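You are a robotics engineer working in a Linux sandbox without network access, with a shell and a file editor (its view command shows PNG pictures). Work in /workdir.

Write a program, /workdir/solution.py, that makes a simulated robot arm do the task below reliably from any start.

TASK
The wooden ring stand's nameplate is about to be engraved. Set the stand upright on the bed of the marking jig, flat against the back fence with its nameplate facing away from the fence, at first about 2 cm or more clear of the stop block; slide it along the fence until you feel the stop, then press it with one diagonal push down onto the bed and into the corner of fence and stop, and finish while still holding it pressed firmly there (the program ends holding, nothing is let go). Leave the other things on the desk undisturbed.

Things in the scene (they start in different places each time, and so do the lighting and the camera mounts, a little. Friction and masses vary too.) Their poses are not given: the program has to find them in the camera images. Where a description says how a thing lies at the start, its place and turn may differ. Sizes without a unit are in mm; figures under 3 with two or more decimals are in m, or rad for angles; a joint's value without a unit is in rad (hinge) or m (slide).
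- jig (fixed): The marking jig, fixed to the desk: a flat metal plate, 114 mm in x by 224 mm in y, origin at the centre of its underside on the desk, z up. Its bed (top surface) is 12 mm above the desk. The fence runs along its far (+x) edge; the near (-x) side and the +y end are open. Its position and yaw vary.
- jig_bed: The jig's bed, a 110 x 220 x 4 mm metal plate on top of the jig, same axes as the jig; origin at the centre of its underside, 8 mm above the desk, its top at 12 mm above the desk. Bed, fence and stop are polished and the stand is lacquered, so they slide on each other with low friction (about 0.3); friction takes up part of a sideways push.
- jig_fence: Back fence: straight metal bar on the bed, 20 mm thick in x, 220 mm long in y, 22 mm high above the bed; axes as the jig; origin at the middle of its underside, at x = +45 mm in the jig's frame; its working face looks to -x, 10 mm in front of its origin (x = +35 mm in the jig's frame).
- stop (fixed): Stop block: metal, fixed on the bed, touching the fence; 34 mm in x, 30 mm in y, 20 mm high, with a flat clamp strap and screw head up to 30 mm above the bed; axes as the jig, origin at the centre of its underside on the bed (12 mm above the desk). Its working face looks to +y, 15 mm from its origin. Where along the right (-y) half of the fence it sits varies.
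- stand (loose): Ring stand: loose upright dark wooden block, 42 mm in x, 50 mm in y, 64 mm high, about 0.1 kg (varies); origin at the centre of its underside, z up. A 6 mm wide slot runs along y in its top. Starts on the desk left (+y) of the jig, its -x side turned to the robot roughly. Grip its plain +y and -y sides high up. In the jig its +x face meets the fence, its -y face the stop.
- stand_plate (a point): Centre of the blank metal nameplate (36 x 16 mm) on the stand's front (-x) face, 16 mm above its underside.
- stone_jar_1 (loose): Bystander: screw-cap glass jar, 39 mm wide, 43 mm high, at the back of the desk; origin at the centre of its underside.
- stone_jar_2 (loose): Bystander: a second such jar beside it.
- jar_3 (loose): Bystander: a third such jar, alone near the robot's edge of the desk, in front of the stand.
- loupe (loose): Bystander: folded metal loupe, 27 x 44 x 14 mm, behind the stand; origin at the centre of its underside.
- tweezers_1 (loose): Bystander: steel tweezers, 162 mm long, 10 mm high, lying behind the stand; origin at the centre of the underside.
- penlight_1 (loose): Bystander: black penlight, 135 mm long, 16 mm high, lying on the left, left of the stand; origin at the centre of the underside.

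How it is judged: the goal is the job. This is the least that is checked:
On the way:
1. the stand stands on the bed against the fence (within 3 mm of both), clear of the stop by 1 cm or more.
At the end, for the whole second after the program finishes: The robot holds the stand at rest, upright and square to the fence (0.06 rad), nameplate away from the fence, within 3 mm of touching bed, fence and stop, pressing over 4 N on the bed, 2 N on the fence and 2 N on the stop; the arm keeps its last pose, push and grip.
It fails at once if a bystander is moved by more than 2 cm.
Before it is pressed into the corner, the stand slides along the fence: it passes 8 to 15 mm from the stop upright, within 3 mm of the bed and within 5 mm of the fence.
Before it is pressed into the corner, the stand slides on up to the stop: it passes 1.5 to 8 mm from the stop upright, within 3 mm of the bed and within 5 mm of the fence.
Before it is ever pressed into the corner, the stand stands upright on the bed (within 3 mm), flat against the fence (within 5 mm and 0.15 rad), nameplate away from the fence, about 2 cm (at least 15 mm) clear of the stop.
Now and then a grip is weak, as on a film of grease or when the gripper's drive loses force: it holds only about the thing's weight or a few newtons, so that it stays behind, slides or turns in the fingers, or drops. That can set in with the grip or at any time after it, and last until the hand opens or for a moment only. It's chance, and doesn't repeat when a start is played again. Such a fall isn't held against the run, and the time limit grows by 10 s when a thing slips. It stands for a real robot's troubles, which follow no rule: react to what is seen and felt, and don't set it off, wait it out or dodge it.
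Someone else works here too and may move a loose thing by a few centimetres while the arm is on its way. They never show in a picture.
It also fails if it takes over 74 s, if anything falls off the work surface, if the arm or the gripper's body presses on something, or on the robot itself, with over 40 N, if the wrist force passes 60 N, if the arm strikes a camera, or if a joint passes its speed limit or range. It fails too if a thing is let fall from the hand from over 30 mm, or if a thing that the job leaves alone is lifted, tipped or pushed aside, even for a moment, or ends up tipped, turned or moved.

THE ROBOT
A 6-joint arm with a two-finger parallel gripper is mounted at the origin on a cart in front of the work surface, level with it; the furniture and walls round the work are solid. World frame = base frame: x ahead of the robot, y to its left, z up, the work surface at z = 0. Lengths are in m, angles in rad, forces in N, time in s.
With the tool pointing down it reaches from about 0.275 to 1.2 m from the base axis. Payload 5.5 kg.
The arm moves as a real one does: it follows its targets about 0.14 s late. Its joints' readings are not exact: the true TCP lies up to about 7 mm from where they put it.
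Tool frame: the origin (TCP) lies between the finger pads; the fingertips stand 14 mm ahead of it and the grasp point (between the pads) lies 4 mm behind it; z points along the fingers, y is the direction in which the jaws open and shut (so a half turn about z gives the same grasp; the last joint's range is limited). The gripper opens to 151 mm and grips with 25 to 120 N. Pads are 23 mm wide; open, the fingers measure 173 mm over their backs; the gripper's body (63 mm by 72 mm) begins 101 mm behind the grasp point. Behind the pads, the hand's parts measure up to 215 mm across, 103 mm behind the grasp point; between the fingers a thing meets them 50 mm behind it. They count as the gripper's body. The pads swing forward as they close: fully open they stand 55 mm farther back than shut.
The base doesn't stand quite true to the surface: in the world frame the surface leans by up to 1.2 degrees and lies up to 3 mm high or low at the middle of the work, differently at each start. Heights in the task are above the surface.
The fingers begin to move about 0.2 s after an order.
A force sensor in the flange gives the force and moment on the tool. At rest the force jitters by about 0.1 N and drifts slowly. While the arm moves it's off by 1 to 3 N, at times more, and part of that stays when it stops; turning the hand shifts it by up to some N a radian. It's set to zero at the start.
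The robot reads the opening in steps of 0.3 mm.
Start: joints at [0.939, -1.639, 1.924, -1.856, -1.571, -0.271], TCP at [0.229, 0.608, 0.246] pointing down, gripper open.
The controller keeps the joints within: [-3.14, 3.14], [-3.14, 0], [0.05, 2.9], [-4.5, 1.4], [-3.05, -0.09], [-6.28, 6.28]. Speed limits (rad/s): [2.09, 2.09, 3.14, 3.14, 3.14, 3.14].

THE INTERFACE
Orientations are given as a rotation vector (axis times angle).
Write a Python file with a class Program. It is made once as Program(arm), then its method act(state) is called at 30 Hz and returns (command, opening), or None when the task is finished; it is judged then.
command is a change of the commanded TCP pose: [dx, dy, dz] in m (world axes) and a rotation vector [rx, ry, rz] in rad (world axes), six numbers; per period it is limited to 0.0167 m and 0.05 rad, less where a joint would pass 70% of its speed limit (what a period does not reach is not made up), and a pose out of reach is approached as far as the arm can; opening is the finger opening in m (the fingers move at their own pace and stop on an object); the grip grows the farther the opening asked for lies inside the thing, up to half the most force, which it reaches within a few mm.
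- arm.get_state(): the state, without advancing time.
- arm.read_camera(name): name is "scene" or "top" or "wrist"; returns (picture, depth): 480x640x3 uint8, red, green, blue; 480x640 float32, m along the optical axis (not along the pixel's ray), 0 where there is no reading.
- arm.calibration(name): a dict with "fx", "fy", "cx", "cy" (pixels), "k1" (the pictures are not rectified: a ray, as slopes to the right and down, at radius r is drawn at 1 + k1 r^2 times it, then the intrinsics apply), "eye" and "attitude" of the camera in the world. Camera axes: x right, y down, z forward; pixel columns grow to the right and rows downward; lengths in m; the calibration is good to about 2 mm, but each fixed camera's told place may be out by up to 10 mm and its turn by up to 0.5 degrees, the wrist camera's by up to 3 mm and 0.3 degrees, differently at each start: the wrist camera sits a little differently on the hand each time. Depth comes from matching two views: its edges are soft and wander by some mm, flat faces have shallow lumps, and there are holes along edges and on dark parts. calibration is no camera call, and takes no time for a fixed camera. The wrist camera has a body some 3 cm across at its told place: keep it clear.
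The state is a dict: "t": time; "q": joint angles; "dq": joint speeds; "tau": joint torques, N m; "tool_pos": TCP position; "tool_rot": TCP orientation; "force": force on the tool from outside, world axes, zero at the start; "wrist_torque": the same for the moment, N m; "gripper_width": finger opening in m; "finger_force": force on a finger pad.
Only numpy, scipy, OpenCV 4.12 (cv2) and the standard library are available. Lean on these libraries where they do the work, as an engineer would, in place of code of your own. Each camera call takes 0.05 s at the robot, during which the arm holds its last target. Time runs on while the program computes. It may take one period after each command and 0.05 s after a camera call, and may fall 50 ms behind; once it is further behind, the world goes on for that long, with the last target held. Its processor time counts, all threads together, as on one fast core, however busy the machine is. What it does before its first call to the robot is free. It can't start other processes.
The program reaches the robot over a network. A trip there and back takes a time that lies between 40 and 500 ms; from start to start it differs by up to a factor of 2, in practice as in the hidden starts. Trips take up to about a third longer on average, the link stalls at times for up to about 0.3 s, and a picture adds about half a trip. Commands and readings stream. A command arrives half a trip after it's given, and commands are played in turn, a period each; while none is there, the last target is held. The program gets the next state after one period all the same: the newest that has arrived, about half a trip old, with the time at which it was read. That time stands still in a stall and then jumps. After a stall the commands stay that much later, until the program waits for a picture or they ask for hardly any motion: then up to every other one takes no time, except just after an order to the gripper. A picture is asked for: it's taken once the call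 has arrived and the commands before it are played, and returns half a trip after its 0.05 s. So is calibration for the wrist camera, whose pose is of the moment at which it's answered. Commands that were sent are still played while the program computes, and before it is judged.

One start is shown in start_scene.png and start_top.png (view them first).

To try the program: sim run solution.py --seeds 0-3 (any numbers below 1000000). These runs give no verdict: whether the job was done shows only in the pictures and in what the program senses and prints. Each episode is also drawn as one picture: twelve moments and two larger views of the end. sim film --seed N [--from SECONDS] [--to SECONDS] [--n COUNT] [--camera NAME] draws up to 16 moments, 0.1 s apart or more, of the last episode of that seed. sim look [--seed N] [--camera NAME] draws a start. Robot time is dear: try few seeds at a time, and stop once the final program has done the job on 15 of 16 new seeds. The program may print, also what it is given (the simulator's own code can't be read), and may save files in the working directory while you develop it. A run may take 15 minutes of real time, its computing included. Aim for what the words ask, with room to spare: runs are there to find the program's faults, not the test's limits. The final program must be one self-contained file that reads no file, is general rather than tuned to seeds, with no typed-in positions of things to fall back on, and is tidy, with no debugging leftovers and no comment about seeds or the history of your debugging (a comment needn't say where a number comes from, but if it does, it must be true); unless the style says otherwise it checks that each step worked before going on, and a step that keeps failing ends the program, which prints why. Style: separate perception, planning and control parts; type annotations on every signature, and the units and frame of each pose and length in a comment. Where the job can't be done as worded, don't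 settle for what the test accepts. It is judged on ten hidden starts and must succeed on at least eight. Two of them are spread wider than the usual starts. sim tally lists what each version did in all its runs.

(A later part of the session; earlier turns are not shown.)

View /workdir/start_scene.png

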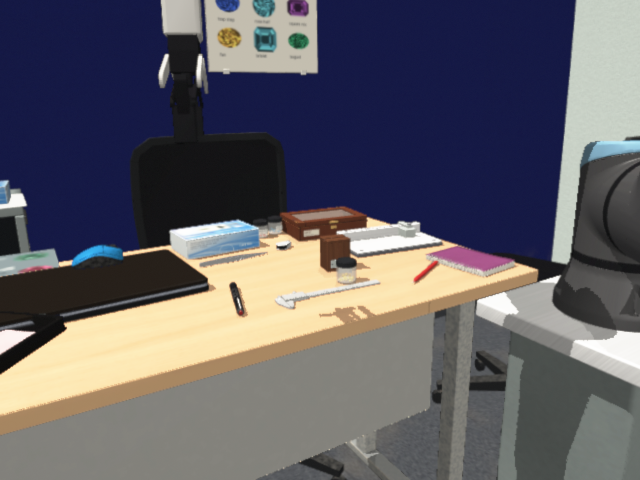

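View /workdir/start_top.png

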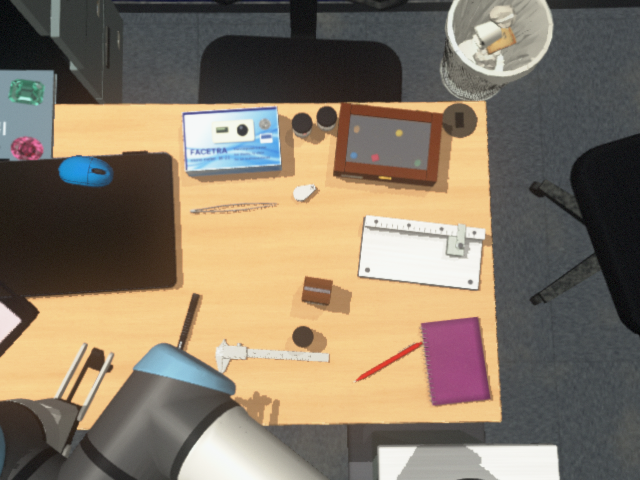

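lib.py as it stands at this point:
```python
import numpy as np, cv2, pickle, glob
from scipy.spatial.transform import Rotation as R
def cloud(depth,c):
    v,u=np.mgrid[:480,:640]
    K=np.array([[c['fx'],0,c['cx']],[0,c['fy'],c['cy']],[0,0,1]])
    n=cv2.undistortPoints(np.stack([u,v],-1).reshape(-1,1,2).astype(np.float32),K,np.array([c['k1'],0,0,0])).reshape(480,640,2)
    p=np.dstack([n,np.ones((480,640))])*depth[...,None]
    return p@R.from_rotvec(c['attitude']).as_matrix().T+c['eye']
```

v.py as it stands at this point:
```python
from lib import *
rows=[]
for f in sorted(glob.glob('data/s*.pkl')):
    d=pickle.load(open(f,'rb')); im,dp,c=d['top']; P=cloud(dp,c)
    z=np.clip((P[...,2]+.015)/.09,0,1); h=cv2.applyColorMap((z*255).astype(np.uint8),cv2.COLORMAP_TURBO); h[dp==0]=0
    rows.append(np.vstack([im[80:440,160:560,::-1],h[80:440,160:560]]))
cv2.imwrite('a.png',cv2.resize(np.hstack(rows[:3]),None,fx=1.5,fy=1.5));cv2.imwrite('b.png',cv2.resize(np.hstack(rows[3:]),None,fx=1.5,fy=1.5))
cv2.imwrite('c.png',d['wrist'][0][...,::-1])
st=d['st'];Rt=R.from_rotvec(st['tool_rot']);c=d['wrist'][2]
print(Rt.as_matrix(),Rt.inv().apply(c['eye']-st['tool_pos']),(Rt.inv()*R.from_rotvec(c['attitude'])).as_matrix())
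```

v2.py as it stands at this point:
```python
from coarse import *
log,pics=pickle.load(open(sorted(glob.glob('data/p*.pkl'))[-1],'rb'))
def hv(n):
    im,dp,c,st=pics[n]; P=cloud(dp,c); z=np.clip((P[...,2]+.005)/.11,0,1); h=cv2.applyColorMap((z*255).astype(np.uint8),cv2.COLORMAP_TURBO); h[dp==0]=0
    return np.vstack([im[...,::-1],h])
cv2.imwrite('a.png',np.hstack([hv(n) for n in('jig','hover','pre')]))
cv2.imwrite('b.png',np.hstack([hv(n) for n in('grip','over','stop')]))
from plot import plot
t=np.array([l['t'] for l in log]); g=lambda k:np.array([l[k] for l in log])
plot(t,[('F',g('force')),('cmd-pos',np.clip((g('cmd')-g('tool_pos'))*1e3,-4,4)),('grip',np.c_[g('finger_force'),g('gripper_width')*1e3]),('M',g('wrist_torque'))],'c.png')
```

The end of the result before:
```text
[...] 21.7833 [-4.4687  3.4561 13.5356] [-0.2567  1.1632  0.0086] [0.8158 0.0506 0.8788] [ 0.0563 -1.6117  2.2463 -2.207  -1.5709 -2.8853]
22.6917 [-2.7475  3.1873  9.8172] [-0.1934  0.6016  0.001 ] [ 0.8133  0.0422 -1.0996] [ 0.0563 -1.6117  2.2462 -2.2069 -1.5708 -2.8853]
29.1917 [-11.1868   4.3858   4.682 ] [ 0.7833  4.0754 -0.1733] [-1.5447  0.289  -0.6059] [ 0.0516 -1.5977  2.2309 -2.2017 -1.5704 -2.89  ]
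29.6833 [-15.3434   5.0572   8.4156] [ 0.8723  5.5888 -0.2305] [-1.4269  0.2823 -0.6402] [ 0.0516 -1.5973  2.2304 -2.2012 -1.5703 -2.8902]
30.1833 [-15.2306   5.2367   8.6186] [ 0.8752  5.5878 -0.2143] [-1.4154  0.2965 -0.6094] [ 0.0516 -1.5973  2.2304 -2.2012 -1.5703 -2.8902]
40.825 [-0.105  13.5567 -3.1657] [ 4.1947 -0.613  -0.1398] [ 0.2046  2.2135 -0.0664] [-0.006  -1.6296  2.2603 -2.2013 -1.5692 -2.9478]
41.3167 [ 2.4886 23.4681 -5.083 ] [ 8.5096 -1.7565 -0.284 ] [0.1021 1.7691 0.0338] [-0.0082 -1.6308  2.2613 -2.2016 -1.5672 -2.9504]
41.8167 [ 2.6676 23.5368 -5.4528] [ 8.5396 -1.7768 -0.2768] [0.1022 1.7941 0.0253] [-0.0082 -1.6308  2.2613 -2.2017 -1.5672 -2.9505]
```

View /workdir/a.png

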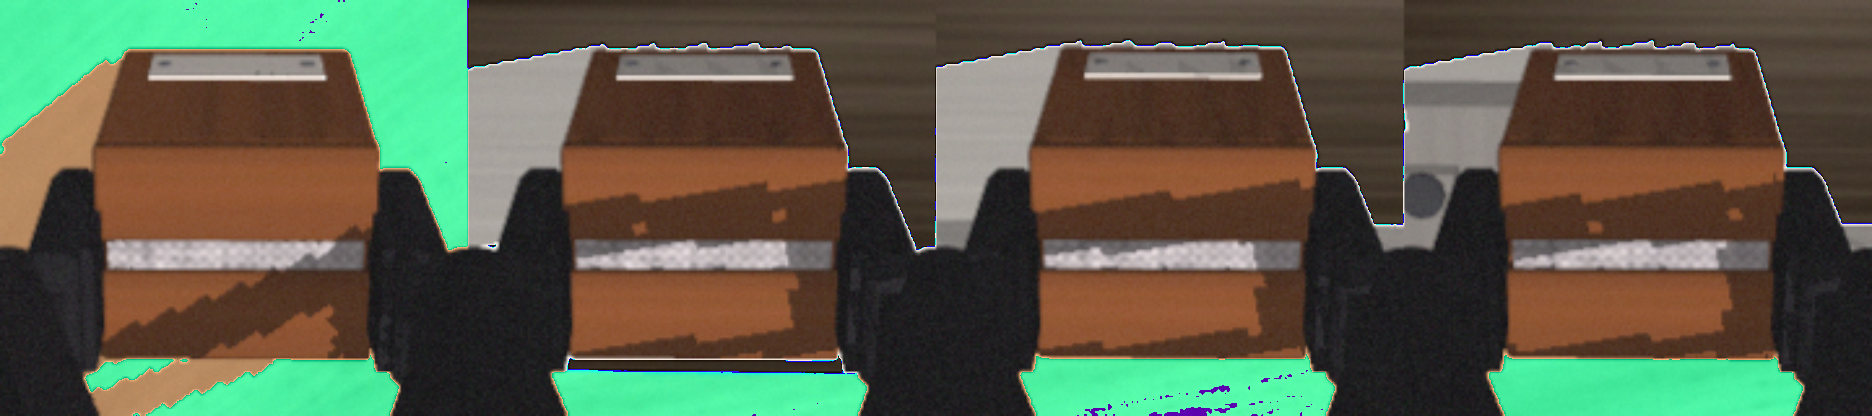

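```bash
cd /workdir; cat > solution.py <<'E'
"""Seat the ring stand in the corner of the marking jig and hold it pressed there.

Lengths are in m, angles in rad, forces in N and times in s throughout. Frames:
  world  the robot's base frame
  tool   origin at the TCP, z along the fingers, y along the jaws' travel
  stand  origin at the centre of its underside, z up, nameplate on the -x face
  jig    origin at the centre of its underside, z up, fence on the +x side
  seat   where the stand frame lies when the stand touches bed, fence and stop:
         +x is into the fence, -y into the stop, -z into the bed
"""
from __future__ import annotations

from dataclasses import dataclass
from itertools import product
from typing import Any, Generator, Iterator, TypeVar

import cv2
import numpy as np
from numpy.typing import ArrayLike
from scipy.spatial.transform import Rotation

T = TypeVar("T")
Array = np.ndarray
State = dict[str, Any]
Steps = Generator[Array, None, T]  # yields one TCP command a period, then returns a T

# Sizes given with the task, m.
STAND_SIZE = np.array([0.042, 0.050, 0.064])  # along the stand's x, y, z
NAMEPLATE_HEIGHT = 0.016  # centre of the nameplate above the stand's underside
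JIG_HALF_SIZE = np.array([0.057, 0.112])  # along the jig's x, y
BED_HEIGHT = 0.012  # above the desk
FENCE_FACE_X = 0.035  # jig frame
FENCE_HEIGHT = 0.022  # above the bed
STOP_WIDTH = 0.030  # along the jig's y


class Failure(Exception):
    """The job cannot go on."""


class Setback(Exception):
    """A step did not work; the stand is to be put down and gripped anew."""


@dataclass(frozen=True)
class Pose:
    """A frame within a parent frame."""

    pos: Array  # m, parent frame
    rot: Rotation  # turns this frame's vectors into the parent's

    def __matmul__(self, child: Pose) -> Pose:
        return Pose(self.to_parent(child.pos), self.rot * child.rot)

    def inv(self) -> Pose:
        return Pose(self.to_local(np.zeros(3)), self.rot.inv())

    def to_parent(self, points: Array) -> Array:
        """Points (m, this frame) in the parent frame."""
        return points @ self.rot.as_matrix().T + self.pos

    def to_local(self, points: Array) -> Array:
        """Points (m, parent frame) in this frame."""
        return (points - self.pos) @ self.rot.as_matrix()

    def shifted(self, offset: ArrayLike) -> Pose:
        """This frame moved by an offset (m) along its own axes."""
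        return Pose(self.to_parent(np.asarray(offset, float)), self.rot)

    def turned(self, yaw: float) -> Pose:
        """This frame turned by yaw (rad) about its own z."""
        return Pose(self.pos, self.rot * Rotation.from_euler("z", yaw))


def tool_pose(state: State) -> Pose:
    """The measured tool pose, world frame."""
    return Pose(np.array(state["tool_pos"]), Rotation.from_rotvec(state["tool_rot"]))


# ------------------------------------------------------------------ perception


@dataclass(frozen=True)
class View:
    """One picture with its depth turned into points."""

    colour: Array  # rows x columns x RGB
    points: Array  # rows x columns x 3; m, world frame; NaN without a reading


class Camera:
    """A depth camera, either fixed or riding on the hand."""

    def __init__(self, arm: Any, name: str, on_hand: bool) -> None:
        self.arm, self.name, self.on_hand = arm, name, on_hand
        cal = arm.calibration(name)
        matrix = np.array([[cal["fx"], 0, cal["cx"]], [0, cal["fy"], cal["cy"]], [0, 0, 1]])
        slopes = cv2.initInverseRectificationMap(
            matrix, np.array([cal["k1"], 0, 0, 0]), None, np.eye(3), (640, 480), cv2.CV_32FC1)
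        self.rays = np.dstack([*slopes, np.ones((480, 640))])  # camera frame, per m of depth
        eye = Pose(np.array(cal["eye"]), Rotation.from_rotvec(cal["attitude"]))  # world frame
        # The camera's pose: in the tool frame if on the hand, else in the world frame.
        self.mount = tool_pose(arm.get_state()).inv() @ eye if on_hand else eye

    def look(self) -> View:
        """Take a picture; the arm must be at rest."""
        colour, depth = self.arm.read_camera(self.name)
        eye = tool_pose(self.arm.get_state()) @ self.mount if self.on_hand else self.mount
        return View(colour, eye.to_parent(self.rays * np.where(depth > 0, depth, np.nan)[..., None]))


def within(points: Array, low: ArrayLike, high: ArrayLike) -> Array:
    """Mask of the points inside a box (m, all in one frame)."""
    return np.all((points > low) & (points < high), axis=-1)


def middle_and_span(values: Array) -> tuple[float, float]:
    """Middle and length (m) of the range that the values (m) fill, strays ignored."""
    low, high = np.percentile(values, [2, 98])
    return (low + high) / 2, (high - low) / 0.96


def fit_level(points: Array, tolerance: float) -> Pose:
    """The dominant, roughly level plane of the points (m), as a frame in theirs with z up."""
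    points = points[:: len(points) // 3000 + 1]
    design, z = np.c_[points[:, :2], np.ones(len(points))], points[:, 2]
    triples = np.random.default_rng(0).integers(len(points), size=(80, 3))
    trials = (np.linalg.pinv(design[triples]) @ z[triples][..., None])[..., 0]
    plane = trials[np.minimum(abs(trials @ design.T - z), tolerance).sum(axis=1).argmin()]
    for _ in range(3):
        inliers = abs(design @ plane - z) < tolerance
        plane = np.linalg.lstsq(design[inliers], z[inliers], rcond=None)[0]
    tilt = Rotation.align_vectors([-plane[0], -plane[1], 1.0], [0.0, 0.0, 1.0])[0]
    return Pose(np.array([0.0, 0.0, plane[2]]), tilt)


def find_desk(view: View) -> Pose:
    """A frame on the desk's surface (world frame), its axes close to the world's."""
    points = view.points[abs(view.points[..., 2]) < 0.03]
    if len(points) < 3000:
        raise Failure("the desk is not in view")
    return fit_level(points, 0.003)


def find_jig(view: View) -> Pose | None:
    """The jig's rough pose (world frame), by matching its relief to the desk's height map."""
    cell, radius, rim = 0.004, 36, 0.012  # m; template radius in cells; bare desk round it, m
    desk = find_desk(view)
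    points = desk.to_local(view.points)  # desk frame
    points = points[abs(points[..., 2] - 0.04) < 0.055]
    origin = points[:, :2].min(axis=0) - radius * cell  # of the map, desk frame
    edges = [np.arange(a, b + radius * cell, cell) for a, b in zip(origin, points.max(axis=0))]
    total = np.histogram2d(*points[:, :2].T, edges, weights=points[:, 2])[0]
    count = np.histogram2d(*points[:, :2].T, edges)[0]
    heights = (total / np.maximum(count, 1)).astype(np.float32)

    x, y = np.mgrid[-radius:radius + 1, -radius:radius + 1] * cell
    matches = []
    for yaw in np.arange(-1.2, 1.2, 0.04):
        local = np.dstack([x * np.cos(yaw) + y * np.sin(yaw), y * np.cos(yaw) - x * np.sin(yaw)])
        relief = BED_HEIGHT + FENCE_HEIGHT * (local[..., 0] > FENCE_FACE_X)
        relief = np.float32(relief * within(local, -JIG_HALF_SIZE, JIG_HALF_SIZE))
        mask = np.float32(within(local, -JIG_HALF_SIZE - rim, JIG_HALF_SIZE + rim))
        squares = cv2.matchTemplate(heights, relief, cv2.TM_SQDIFF, mask=mask) / mask.sum()
        square, _, (column, row), _ = cv2.minMaxLoc(squares)
        matches.append((square, yaw, row, column))
    square, yaw, row, column = min(matches)
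    if np.sqrt(square) > 0.009:
        return None
    centre = origin + (np.array([row, column]) + radius + 0.5) * cell
    return desk.shifted([*centre, 0.0]).turned(yaw)


def measure_seat(view: View, jig: Pose) -> Pose | None:
    """The seat (world frame) from a close view of bed, fence and stop, given the rough jig."""
    points = view.points[within(jig.to_local(view.points), [-0.07, -0.13, -0.02], [0.08, 0.13, 0.07])]
    local = jig.to_local(points)
    on_bed = local[within(local, [-0.04, -0.09, -1], [0.02, 0.09, 1])]
    if len(on_bed) < 2000:
        return None
    bed = jig @ fit_level(on_bed, 0.0015)  # frame on the bed, world frame

    local = bed.to_local(points)
    ridge = local[abs(local[:, 2] - FENCE_HEIGHT) < 0.002]
    if len(ridge) < 1000:
        return None
    fence = bed.shifted([np.median(ridge[:, 0]) - 0.010, 0, 0])  # frame on the fence's face
    for gate in (0.009, 0.004, 0.002):
        local = fence.to_local(points)
        face = local[within(local, [-gate, -1, 0.006], [gate, 1, 0.016])]
        if len(face) < 200:
            return None
        dx, dy, x, y = cv2.fitLine(np.float32(face[:, :2]), cv2.DIST_L1, 0, 1e-5, 1e-4).ravel()
        fence = fence.shifted([x - y * dx / dy, 0, 0]).turned(-np.arctan(dx / dy))

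    local = fence.to_local(points)
    stop = local[within(local, [-0.030, -1, 0.016], [-0.010, 0.02, 0.033])]
    if len(stop) < 200:
        return None
    stop_y, width = middle_and_span(stop[:, 1])
    if abs(width - STOP_WIDTH) > 0.006:
        return None
    return fence.shifted([-STAND_SIZE[0] / 2, stop_y + (STOP_WIDTH + STAND_SIZE[1]) / 2, 0])


def find_stand(view: View) -> Pose | None:
    """The rough pose (world frame) of the stand where it stands free, from its top face."""
    desk = find_desk(view)
    points = desk.to_local(view.points)  # desk frame
    tall = np.uint8((points[..., 2] > 0.054) & (points[..., 2] < 0.086))
    blobs = cv2.morphologyEx(tall, cv2.MORPH_CLOSE, np.ones((3, 3)))
    blobs = cv2.morphologyEx(blobs, cv2.MORPH_OPEN, np.ones((7, 7)))
    count, labels = cv2.connectedComponents(blobs)
    best, least_misfit = None, 0.016
    for label in range(1, count):
        blob = points[(labels == label) & (tall > 0)]
        if len(blob) < 200:
            continue
        top = fit_level(blob, 0.003)  # desk frame
        local = top.to_local(blob)
        centre, sides, degrees = cv2.minAreaRect(np.float32(local[abs(local[:, 2]) < 0.004, :2]))
        misfit = abs(np.sort(sides) - STAND_SIZE[:2]).max()
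        if misfit < least_misfit and top.rot.magnitude() < 0.6:
            yaw = np.radians(degrees if sides[0] < sides[1] else degrees + 90)
            yaw = (yaw + np.pi / 2) % np.pi - np.pi / 2  # the -x side is the one toward the robot
            best, least_misfit = desk @ top.shifted([*centre, -STAND_SIZE[2]]).turned(yaw), misfit
    return best


def fit_stand(view: View, guess: Pose) -> Pose | None:
    """The stand's pose (world frame), free or held, by fitting its top and front faces."""
    half_x, half_y, height = STAND_SIZE * [0.5, 0.5, 1]
    points = view.points[within(guess.to_local(view.points), [-0.05, -0.04, -0.02], [0.05, 0.04, 0.08])]
    stand = guess
    for gate in (0.012, 0.008, 0.005, 0.003, 0.002, 0.002):
        local = stand.to_local(points)
        top = local[within(local, [-0.016, -0.017, height - gate], [0.016, 0.017, height + gate])]
        front = local[within(local, [-half_x - gate, -0.017, 0.024], [-half_x + gate, 0.017, 0.057])]
        if len(top) < 600 or len(front) < 200:
            return None
        normals = np.repeat([[0.0, 0.0, 1.0], [1.0, 0.0, 0.0]], [len(top), len(front)], axis=0)
        errors = np.r_[top[:, 2] - height, front[:, 0] + half_x]
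        jacobian = np.c_[normals, np.cross(np.r_[top, front], normals)]
        step = np.linalg.lstsq(jacobian, errors, rcond=None)[0]
        stand = stand @ Pose(step[:3], Rotation.from_rotvec(step[3:]))
    # The top's front strip lies clear of the pads and shows the stand's whole width.
    local = stand.to_local(points)
    strip = local[within(local, [-half_x, -half_y - 0.01, height - 0.002], [-0.014, half_y + 0.01, height + 0.002])]
    if len(strip) < 200 or errors.std() > 0.0009:
        return None
    return stand.shifted([0, middle_and_span(strip[:, 1])[0], 0])


def shows_nameplate(view: View, stand: Pose) -> bool:
    """Whether the -x face of this stand pose (world frame) has grey metal on its brown wood."""
    local = stand.to_local(view.points)
    redness = []
    for height in (NAMEPLATE_HEIGHT, 0.045):
        centre, reach = np.array([-STAND_SIZE[0] / 2, 0, height]), [0.004, 0.012, 0.005]
        patch = view.colour[within(local, centre - reach, centre + reach)]
        if len(patch) == 0:
            return False
        red, _, blue = np.median(patch, axis=0)
        redness.append((red - blue) / (red + blue + 1))
    return redness[0] < redness[1] - 0.08


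# -------------------------------------------------------------------- planning

# Tool in the stand frame: the fingertips pass above the stop's screw head, and the
# wrist camera is on the nameplate's side.
GRASP = Pose(np.array([0.0, 0.0, 0.050]), Rotation.from_euler("y", np.pi))
TRIAL_LIFT = 0.012  # m, the lift after which the grip is checked
CARRY_HEIGHT = 0.056  # m, stand's underside above the desk: clears the jars and the stop
MOST_SAG = 0.026  # m, how far the stand can slide down the pads before it drops out
# Places of the stand, m, seat frame.
ABOVE_BED = np.array([-0.018, 0.032, MOST_SAG + 0.003])
NEAR_BED = np.array([-0.004, 0.032, 0.003])
# Places of the empty hand for a picture, as those of a stand it would hold, m.
JIG_VIEWPOINT = np.array([0.0, 0.0, 0.05])  # jig frame
SEARCH_VIEWPOINT = np.array([0.0, 0.18, 0.20])  # seat frame

# Pushes on the jig, N, seat frame. Friction on two faces can take well over half of
# what is meant for the third, so the firm push is several times the load asked for.
LIGHT_PUSH = np.array([3.0, -3.0, -3.0])
FIRM_PUSH = np.array([15.0, -15.0, -18.0])
FENCE, STOP, BED = 0, 1, 2  # the seat axis along which each face is met
FACE_NAMES = ("fence", "stop", "bed")


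def plan_carry(stand: Pose, seat: Pose) -> list[Pose]:
    """Stand poses (world frame) that lead up, across and down to above the bed."""
    height = CARRY_HEIGHT - BED_HEIGHT  # m, seat frame
    start = seat.to_local(stand.pos)
    return [Pose(seat.to_parent(np.r_[start[:2], height]), stand.rot),
            seat.shifted([*ABOVE_BED[:2], height]),
            seat.shifted(ABOVE_BED)]


def lowest_corner(stand: Pose) -> float:
    """The z (m) of the stand's lowest corner in the frame that its pose is given in."""
    corners = np.array(list(product((-0.5, 0.5), (-0.5, 0.5), (0, 1)))) * STAND_SIZE
    return stand.to_parent(corners)[:, 2].min()


def has_slipped(before: Pose, now: Pose) -> bool:
    """Whether two stand poses (tool frame) differ in a way that closing jaws don't explain."""
    change = before.inv() @ now
    shift = change.to_parent(GRASP.pos) - GRASP.pos  # m at the pads, stand frame
    return np.hypot(shift[0], shift[2]) > 0.0025 or abs(change.rot.as_rotvec()[1]) > 0.04


# --------------------------------------------------------------------- control

PERIOD = 1 / 30  # s
WIDE_OPEN = 0.151  # m; the fingertips then stand higher than the stand's top
GRIP_OPENING = 0.038  # m, far enough inside the stand for the full grip
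# Measured on this robot: the lever from force sensor to stand (m), and the give of arm
# and grip at the jig (m/N; axes: away from the base, to the left, up).
SENSOR_LEVER = 0.41
COMPLIANCE = 1e-3 * np.array([[0.21, 0.0, 0.09], [0.0, 0.14, 0.0], [0.09, 0.0, 0.105]])


class Hand:
    """Free motion of the TCP and the gripper; keeps track of the commanded pose."""

    def __init__(self, state: State) -> None:
        self.state = state
        self.fresh = True  # False while the link stalls and the state is a repeat
        self.target = tool_pose(state)  # commanded tool pose, world frame
        self.opening = WIDE_OPEN  # commanded, m

    def update(self, state: State) -> None:
        self.fresh = state["t"] > self.state["t"]
        self.state = state

    @property
    def pose(self) -> Pose:
        """The measured tool pose, world frame."""
        return tool_pose(self.state)

    @property
    def holds_stand(self) -> bool:
        return abs(self.state["gripper_width"] - STAND_SIZE[1]) < 0.005

    def command(self, shift: Array, turn: ArrayLike = (0.0, 0.0, 0.0)) -> Array:
        """The command that shifts (m) and turns (rad) the target, world axes."""
        self.target = Pose(self.target.pos + shift, Rotation.from_rotvec(turn) * self.target.rot)
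        return np.r_[shift, turn]

    def wait(self, seconds: float) -> Steps[None]:
        until = self.state["t"] + seconds
        while self.state["t"] < until:
            yield np.zeros(6)

    def move(self, goal: Pose, speed: float) -> Steps[None]:
        """A smooth straight move to a tool pose (world frame) at a mean speed (m/s)."""
        shift = goal.pos - self.target.pos
        turn = (goal.rot * self.target.rot.inv()).as_rotvec()
        seconds = max(np.linalg.norm(shift) / speed, np.linalg.norm(turn) / 0.85, 0.35)
        phase = np.linspace(0, 1, int(seconds / PERIOD) + 2)
        for share in np.diff(phase ** 2 * (3 - 2 * phase)):
            yield self.command(shift * share, turn * share)

    def go(self, goal: Pose, speed: float) -> Steps[None]:
        """Move to a tool pose (world frame) at a mean speed (m/s) and come to rest there."""
        for _ in range(2):
            yield from self.move(goal, speed)
            until = self.state["t"] + 2.0
            while self.state["t"] < until:
                error = self.pose.inv() @ goal
                if (np.linalg.norm(error.pos) < 0.0008 and error.rot.magnitude() < 0.004
                        and abs(self.state["dq"]).max() < 0.012):
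                    return
                yield np.zeros(6)
            if self.opening == WIDE_OPEN or np.linalg.norm(error.pos) > 0.004:
                self.target = self.pose
        raise Setback("the arm did not reach its goal")

    def open(self) -> Steps[None]:
        self.opening = WIDE_OPEN
        until = self.state["t"] + 3.0
        while self.state["gripper_width"] < WIDE_OPEN - 0.005:
            if self.state["t"] > until:
                raise Failure("the gripper does not open")
            yield np.zeros(6)

    def close(self) -> Steps[None]:
        self.opening = GRIP_OPENING
        until = self.state["t"] + 3.0
        while self.state["gripper_width"] > STAND_SIZE[1] + 0.002 and self.state["t"] < until:
            yield np.zeros(6)
        yield from self.wait(0.25)


class Contact:
    """Force-guided motion of the held stand. Make it while the stand hangs free and still."""

    GAIN = 1.2  # 1/s, low enough for the link's delay
    CREEP = 0.0025  # m/s, when a face is near
    GLIDE = 0.012  # m/s, when it is still far
    OVERTRAVEL = 0.004  # m past a face's seen place, by when it must have been felt

    def __init__(self, hand: Hand, seat: Pose, held: Pose) -> None:
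        """The seat is in the world frame, the held stand in the tool frame."""
        self.hand, self.seat, self.held = hand, seat, held
        self.zero = hand.state
        self.touching = np.zeros(3, bool)  # by seat axis
        radial = Rotation.from_euler("z", np.arctan2(seat.pos[1], seat.pos[0]))
        axes = (seat.rot.inv() * radial).as_matrix()
        self.compliance = axes @ COMPLIANCE @ axes.T  # m/N, seat frame

    @property
    def place(self) -> Array:
        """Where the stand is if it has not slipped, m, seat frame."""
        return self.seat.to_local((self.hand.pose @ self.held).pos)

    @property
    def push(self) -> Array:
        """The stand's push on the jig, N, seat frame.

        Its sideways part is taken from the wrist moment, which drifts less than the force.
        """
        force, moment = (self.seat.rot.inv().apply(self.hand.state[key] - self.zero[key])
                         for key in ("force", "wrist_torque"))
        return np.array([moment[1] / SENSOR_LEVER, -moment[0] / SENSOR_LEVER, -force[2]])

    def step(self, wanted: Array, advance: ArrayLike = (0.0, 0.0, 0.0)) -> Array:
        """The command that steers the push on the faces touched toward the wanted one (N)
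        and also moves by advance (m); seat frame."""
        if not self.hand.holds_stand:
            raise Setback("the stand left the fingers")
        if np.linalg.norm(self.push) > 42:
            raise Setback("the push grew too hard")
        error = (wanted - self.push) * self.touching
        correction = self.GAIN * PERIOD * (self.compliance @ error) * self.touching
        return self.hand.command(self.seat.rot.apply(correction + advance) * self.hand.fresh)

    def feel(self, face: int, gap: float) -> Steps[bool]:
        """Move toward a face about gap (m) away, keeping to those already touched.

        Returns whether it was felt; the stand then rests lightly on it.
        """
        inward = np.eye(3)[face] * np.sign(LIGHT_PUSH[face])  # seat frame
        start = self.place
        until = self.hand.state["t"] + 6.0 + gap / self.CREEP
        while True:
            lead = self.seat.rot.inv().apply(self.hand.target.pos - self.hand.pose.pos) @ inward
            friction = 0.4 * abs(self.push[self.touching]).sum()  # N, at the most
            if self.push @ inward > 2.5 + friction:
                break
            left = gap - (self.place - start) @ inward
            if left < -self.OVERTRAVEL or self.hand.state["t"] > until:
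                return False
            speed = self.GLIDE if left - lead > 0.003 else self.CREEP * (lead < 0.0018)
            yield self.step(LIGHT_PUSH, inward * speed * PERIOD)
        # Take back what was commanded while the touch was still on its way here.
        excess = lead - self.compliance[face, face] * abs(LIGHT_PUSH[face])
        yield self.step(LIGHT_PUSH, -inward * np.clip(excess, 0, 0.005))
        yield from self.hand.wait(0.4)
        self.touching[face] = True
        return True

    def touch(self, face: int) -> Steps[None]:
        """Bring the stand lightly against a face, and check it is felt where it was seen."""
        felt = yield from self.feel(face, abs(self.place[face]))
        if not felt:
            raise Setback(f"the {FACE_NAMES[face]} was not felt")
        if abs(self.place[self.touching]).max() > self.OVERTRAVEL:
            raise Setback(f"the stand is off its path to the {FACE_NAMES[face]}")

    def press(self) -> Steps[None]:
        """One diagonal push into the corner."""
        travel = self.compliance @ (FIRM_PUSH - self.push)  # m, seat frame
        for _ in range(30):
            yield self.hand.command(self.seat.rot.apply(0.85 * travel / 30))
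        yield from self.hand.wait(0.2)

    def hold(self, seconds: float) -> Steps[None]:
        """Trim the firm push until it has been steady for so long (s)."""
        start = self.place
        steady_since = self.hand.state["t"]
        until = steady_since + 6.0
        while self.hand.state["t"] - steady_since < seconds:
            if abs(self.push - FIRM_PUSH).max() > 2.0:
                steady_since = self.hand.state["t"]
            if abs(self.place - start).max() > 0.0025 or self.hand.state["t"] > until:
                raise Setback("the grip gives way under the push")
            yield self.step(FIRM_PUSH)


# --------------------------------------------------------------------- the job


class Program:
    """Runs the steps of the job, checks each, and grips anew after a setback."""

    ATTEMPTS = 4

    def __init__(self, arm: Any) -> None:
        self.hand = Hand(arm.get_state())
        self.top = Camera(arm, "top", on_hand=False)
        self.wrist = Camera(arm, "wrist", on_hand=True)
        self.gripped = GRASP.inv()  # stand in the tool frame as it was gripped
        self.held = GRASP.inv()  # stand in the tool frame as last seen
        self.support: float | None = None  # z under the hanging stand, m, seat frame
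        self.steps: Iterator[Array] = self.job()

    def act(self, state: State) -> tuple[Array, float] | None:
        self.hand.update(state)
        try:
            return next(self.steps), self.hand.opening
        except StopIteration:
            return None
        except (Failure, Setback) as reason:
            self.report(f"gave up: {reason}")
            return None

    def report(self, text: str) -> None:
        print(f"{self.hand.state['t']:5.1f} s  {text}")

    def job(self) -> Steps[None]:
        overview = self.top.look()
        stand = find_stand(overview)  # world frame
        seat = yield from self.survey_jig(overview)  # world frame
        for _ in range(self.ATTEMPTS):
            try:
                yield from self.pick(stand, seat)
                yield from self.carry(seat)
                yield from self.seat_and_press(seat)
                return
            except Setback as reason:
                self.report(f"setback: {reason}")
                yield from self.put_down(seat)
                stand = find_stand(self.wrist.look())
        raise Failure(f"no success in {self.ATTEMPTS} attempts")

    def survey_jig(self, overview: View) -> Steps[Pose]:
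        """Measure the seat (world frame) from close by."""
        for _ in range(3):
            jig = find_jig(overview)
            if jig is not None:
                yield from self.hand.go(jig.shifted(JIG_VIEWPOINT) @ GRASP, 0.25)
                overview = self.wrist.look()
                seat = measure_seat(overview, jig)
                if seat is not None:
                    return seat
            else:
                overview = self.top.look()
        raise Failure("the jig's bed, fence and stop were not found")

    def search_stand(self, seat: Pose) -> Steps[Pose]:
        """Look for the stand (world frame) from high above the desk left of the jig."""
        yield from self.hand.go(seat.shifted(SEARCH_VIEWPOINT) @ GRASP, 0.2)
        for camera in (self.wrist, self.top):
            stand = find_stand(camera.look())
            if stand is not None:
                return stand
        raise Failure("no upright stand is to be seen")

    def line_up(self, stand: Pose | None, seat: Pose) -> Steps[Pose]:
        """Bring the open hand over the stand until a picture shows it (world frame) in place."""
        clearance = 0.02  # m, extra height until the stand has been seen from close by
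        for _ in range(7):
            if stand is None:
                stand = yield from self.search_stand(seat)
            yield from self.hand.go(stand.shifted([0, 0, clearance]) @ GRASP, 0.16)
            view = self.wrist.look()
            stand = find_stand(view)
            fitted = None if stand is None else fit_stand(view, stand)
            if fitted is not None:
                stand, clearance = fitted, 0.0
                error = self.hand.pose.inv() @ stand @ GRASP  # tool frame
                if (np.linalg.norm(error.pos) < 0.002 and error.rot.magnitude() < 0.035
                        and shows_nameplate(view, stand)):
                    return stand
        raise Failure("could not line up with the stand, its nameplate toward the robot")

    def check_grip(self) -> None:
        """See that the stand sits in the hand as it was gripped."""
        if not self.hand.holds_stand:
            raise Setback("the stand is not in the fingers")
        stand = fit_stand(self.wrist.look(), self.hand.pose @ self.held)
        if stand is None or has_slipped(self.gripped, self.hand.pose.inv() @ stand):
            raise Setback("the stand slipped in the fingers")
        self.held = self.hand.pose.inv() @ stand

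    def pick(self, stand: Pose | None, seat: Pose) -> Steps[None]:
        """Grip the stand, last seen at this pose (world frame), and try the grip."""
        stand = yield from self.line_up(stand, seat)
        self.gripped = self.held = self.hand.pose.inv() @ stand
        yield from self.hand.close()
        if not self.hand.holds_stand:
            raise Setback("the fingers did not close on the stand's sides")
        self.support = lowest_corner(seat.inv() @ stand)
        yield from self.hand.go(stand.shifted([0, 0, TRIAL_LIFT]) @ GRASP, 0.03)
        self.check_grip()
        self.report("stand picked up")

    def carry(self, seat: Pose) -> Steps[None]:
        """Take the stand to above the bed; the seat is in the world frame."""
        *vias, end = plan_carry(self.hand.pose @ self.held, seat)
        for via in vias:
            yield from self.hand.move(via @ self.held.inv(), 0.14)
        self.support = 0.0
        yield from self.hand.go(end @ self.held.inv(), 0.08)
        self.check_grip()

    def seat_and_press(self, seat: Pose) -> Steps[None]:
        """Bed, fence, slide to the stop, press; the seat is in the world frame."""
        yield from self.hand.go(seat.shifted(NEAR_BED) @ self.held.inv(), 0.04)
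        contact = Contact(self.hand, seat, self.held)
        self.support = None
        yield from contact.touch(BED)
        yield from contact.touch(FENCE)
        self.check_grip()
        self.report(f"on the bed and against the fence, {1e3 * contact.place[STOP]:.0f} mm from the stop")
        yield from contact.touch(STOP)
        self.report("stop felt")
        yield from contact.press()
        yield from contact.hold(0.3)
        self.check_grip()
        stand = seat.inv() @ self.hand.pose @ self.held  # seat frame
        if abs(stand.pos).max() > 0.0025 or stand.rot.magnitude() > 0.04:
            raise Setback("the stand does not sit square in the corner")
        yield from contact.hold(0.3)
        self.report(f"holding it in the corner: push {contact.push.round(1)} N, place "
                    f"{(1e3 * stand.pos).round(1)} mm, {stand.rot.magnitude():.3f} rad off square")

    def put_down(self, seat: Pose) -> Steps[None]:
        """Lower the stand if it hangs, take the push off it, and let go; seat in the world frame."""
        if self.hand.holds_stand and self.support is not None:
            believed = self.hand.pose @ self.held  # world frame
            seen = fit_stand(self.wrist.look(), believed)
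            gap = lowest_corner(seat.inv() @ (seen or believed)) - self.support
            contact = Contact(self.hand, seat, self.held)
            try:
                yield from contact.feel(BED, max(gap if seen else gap - MOST_SAG / 2, 0.0))
            except Setback as reason:
                self.report(f"while lowering it: {reason}")
        else:
            yield from self.hand.move(self.hand.pose, 0.02)
        self.support = None
        yield from self.hand.open()
E
cat > t1.py <<'E'
import solution as S, pickle, glob, numpy as np, time
from lib import *
np.set_printoptions(precision=4,suppress=True,linewidth=150)
class A:
    def __init__(s,p,st): s.p=p; s.st=st
    def calibration(s,n): return s.p[2]
    def read_camera(s,n): return s.p[:2]
    def get_state(s): return s.st
def view(p,st=None): return S.Camera(A(p,st),'x',False).look()
def f(p): return None if p is None else (p.pos,p.rot.as_rotvec())
if __name__=='__main__':
  for fn in sorted(glob.glob('data/s*.pkl')):
    d=pickle.load(open(fn,'rb')); v=view(d['top']); t=time.process_time(); print(f(S.find_jig(v)),f(S.find_stand(v)),time.process_time()-t)
  print(np.nanmax(abs(v.points-cloud(d['top'][1],d['top'][2]))))
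  log,pics=pickle.load(open(sorted(glob.glob('data/p*.pkl'))[0],'rb'))
  jig=S.find_jig(view(pics['top'])); print('wristjig',f(S.find_jig(view(pics['jig']))))
  for n in('jig','over'): print(n,f(S.measure_seat(view(pics[n]),jig)))
  seat=S.measure_seat(view(pics['jig']),jig)
  for n in('hover','pre'):
    v=view(pics[n]); t=time.process_time(); s=S.find_stand(v); s2=S.fit_stand(v,s); print(n,f(s),f(s2),S.shows_nameplate(v,s2),time.process_time()-t)
  for n in('grip','lift','over','bed','fence','stop'):
    v=view(pics[n]); T=S.tool_pose(pics[n][3]); s=S.fit_stand(v,T@S.GRASP.inv()); print(n,f(S.GRASP@T.inv()@s),f(seat.inv()@s))
E
python3 t1.py
```

```text
(array([ 0.535 ,  0.1692, -0.001 ]), array([ 0.0227, -0.0029, -0.2   ])) (array([0.466 , 0.3997, 0.0007]), array([ 0.0463,  0.0191, -0.6499])) 0.4367659810000001
(array([ 0.5075,  0.1207, -0.0042]), array([0.0081, 0.0215, 0.24  ])) (array([ 0.4149,  0.4181, -0.0006]), array([-0.0336,  0.0629, -0.2191])) 0.39091253000000004
(array([0.4997, 0.1078, 0.005 ]), array([ 0.0136,  0.0053, -0.24  ])) (array([0.4085, 0.3415, 0.0061]), array([-0.0125,  0.1554, -0.3514])) 0.422382147
(array([0.5097, 0.1799, 0.0007]), array([-0.0014, -0.0214,  0.04  ])) (array([ 0.6445,  0.6637, -0.0049]), array([-0.0084,  0.0028,  0.0392])) 0.4226095380000001
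(array([ 0.4823,  0.0772, -0.0005]), array([-0.0009,  0.0134,  0.    ])) (array([ 0.4859,  0.2905, -0.0017]), array([0.1591, 0.0157, 0.2907])) 0.41060424399999995
(array([ 0.5184,  0.1254, -0.0031]), array([ 0.019 ,  0.0025, -0.12  ])) (array([ 0.651 ,  0.6677, -0.0004]), array([-0.015 , -0.0202, -0.0487])) 0.42682368499999956
0.0
wristjig (array([0.5322, 0.1693, 0.0041]), array([ 0.0149, -0.0127, -0.2   ]))
jig (array([0.5458, 0.1721, 0.0163]), array([ 0.0151, -0.0136, -0.2047]))
over (array([0.5463, 0.1735, 0.0161]), array([ 0.0154, -0.0109, -0.2023]))
hover (array([0.4812, 0.3866, 0.0067]), array([ 0.0236, -0.0083, -0.6881])) (array([0.4809, 0.3868, 0.0069]), array([ 0.0231, -0.0008, -0.6636])) True 0.09136684600000056
pre (array([0.4815, 0.3863, 0.0064]), array([ 0.0205, -0.0131, -0.6657])) (array([0.4815, 0.3866, 0.0065]), array([ 0.023 , -0.0129, -0.6785])) True 0.10937783800000034
grip (array([-0.0008,  0.0002, -0.0035]), array([ 0.0209, -0.0006, -0.0004])) (array([-0.1063,  0.198 , -0.0118]), array([ 0.0021,  0.0013, -0.4909]))
lift (array([-0.0009,  0.0003, -0.0034]), array([ 0.0191,  0.0046, -0.0077])) (array([-0.1062,  0.1987,  0.0478]), array([ 0.0007,  0.0076, -0.4983]))
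over (array([-0.0008, -0.0002, -0.0035]), array([ 0.0128,  0.0021, -0.0004])) (array([-0.0093,  0.0317,  0.005 ]), array([-0.0036,  0.0142,  0.0042]))
bed (array([-0.0007,  0.0004, -0.0033]), array([0.0157, 0.    , 0.0012])) (array([-0.0084,  0.0324, -0.0007]), array([-0.0003,  0.0106,  0.0059]))
fence (array([-0.0014,  0.0004, -0.0034]), array([ 0.0195,  0.0107, -0.0034])) (array([-0.0004,  0.0322, -0.0003]), array([0.0029, 0.0253, 0.0013]))
stop (array([-0.0007,  0.0007, -0.0035]), array([0.023 , 0.0003, 0.0005])) (array([-0.0002, -0.0002,  0.0008]), array([0.0103, 0.0127, 0.0057]))
```

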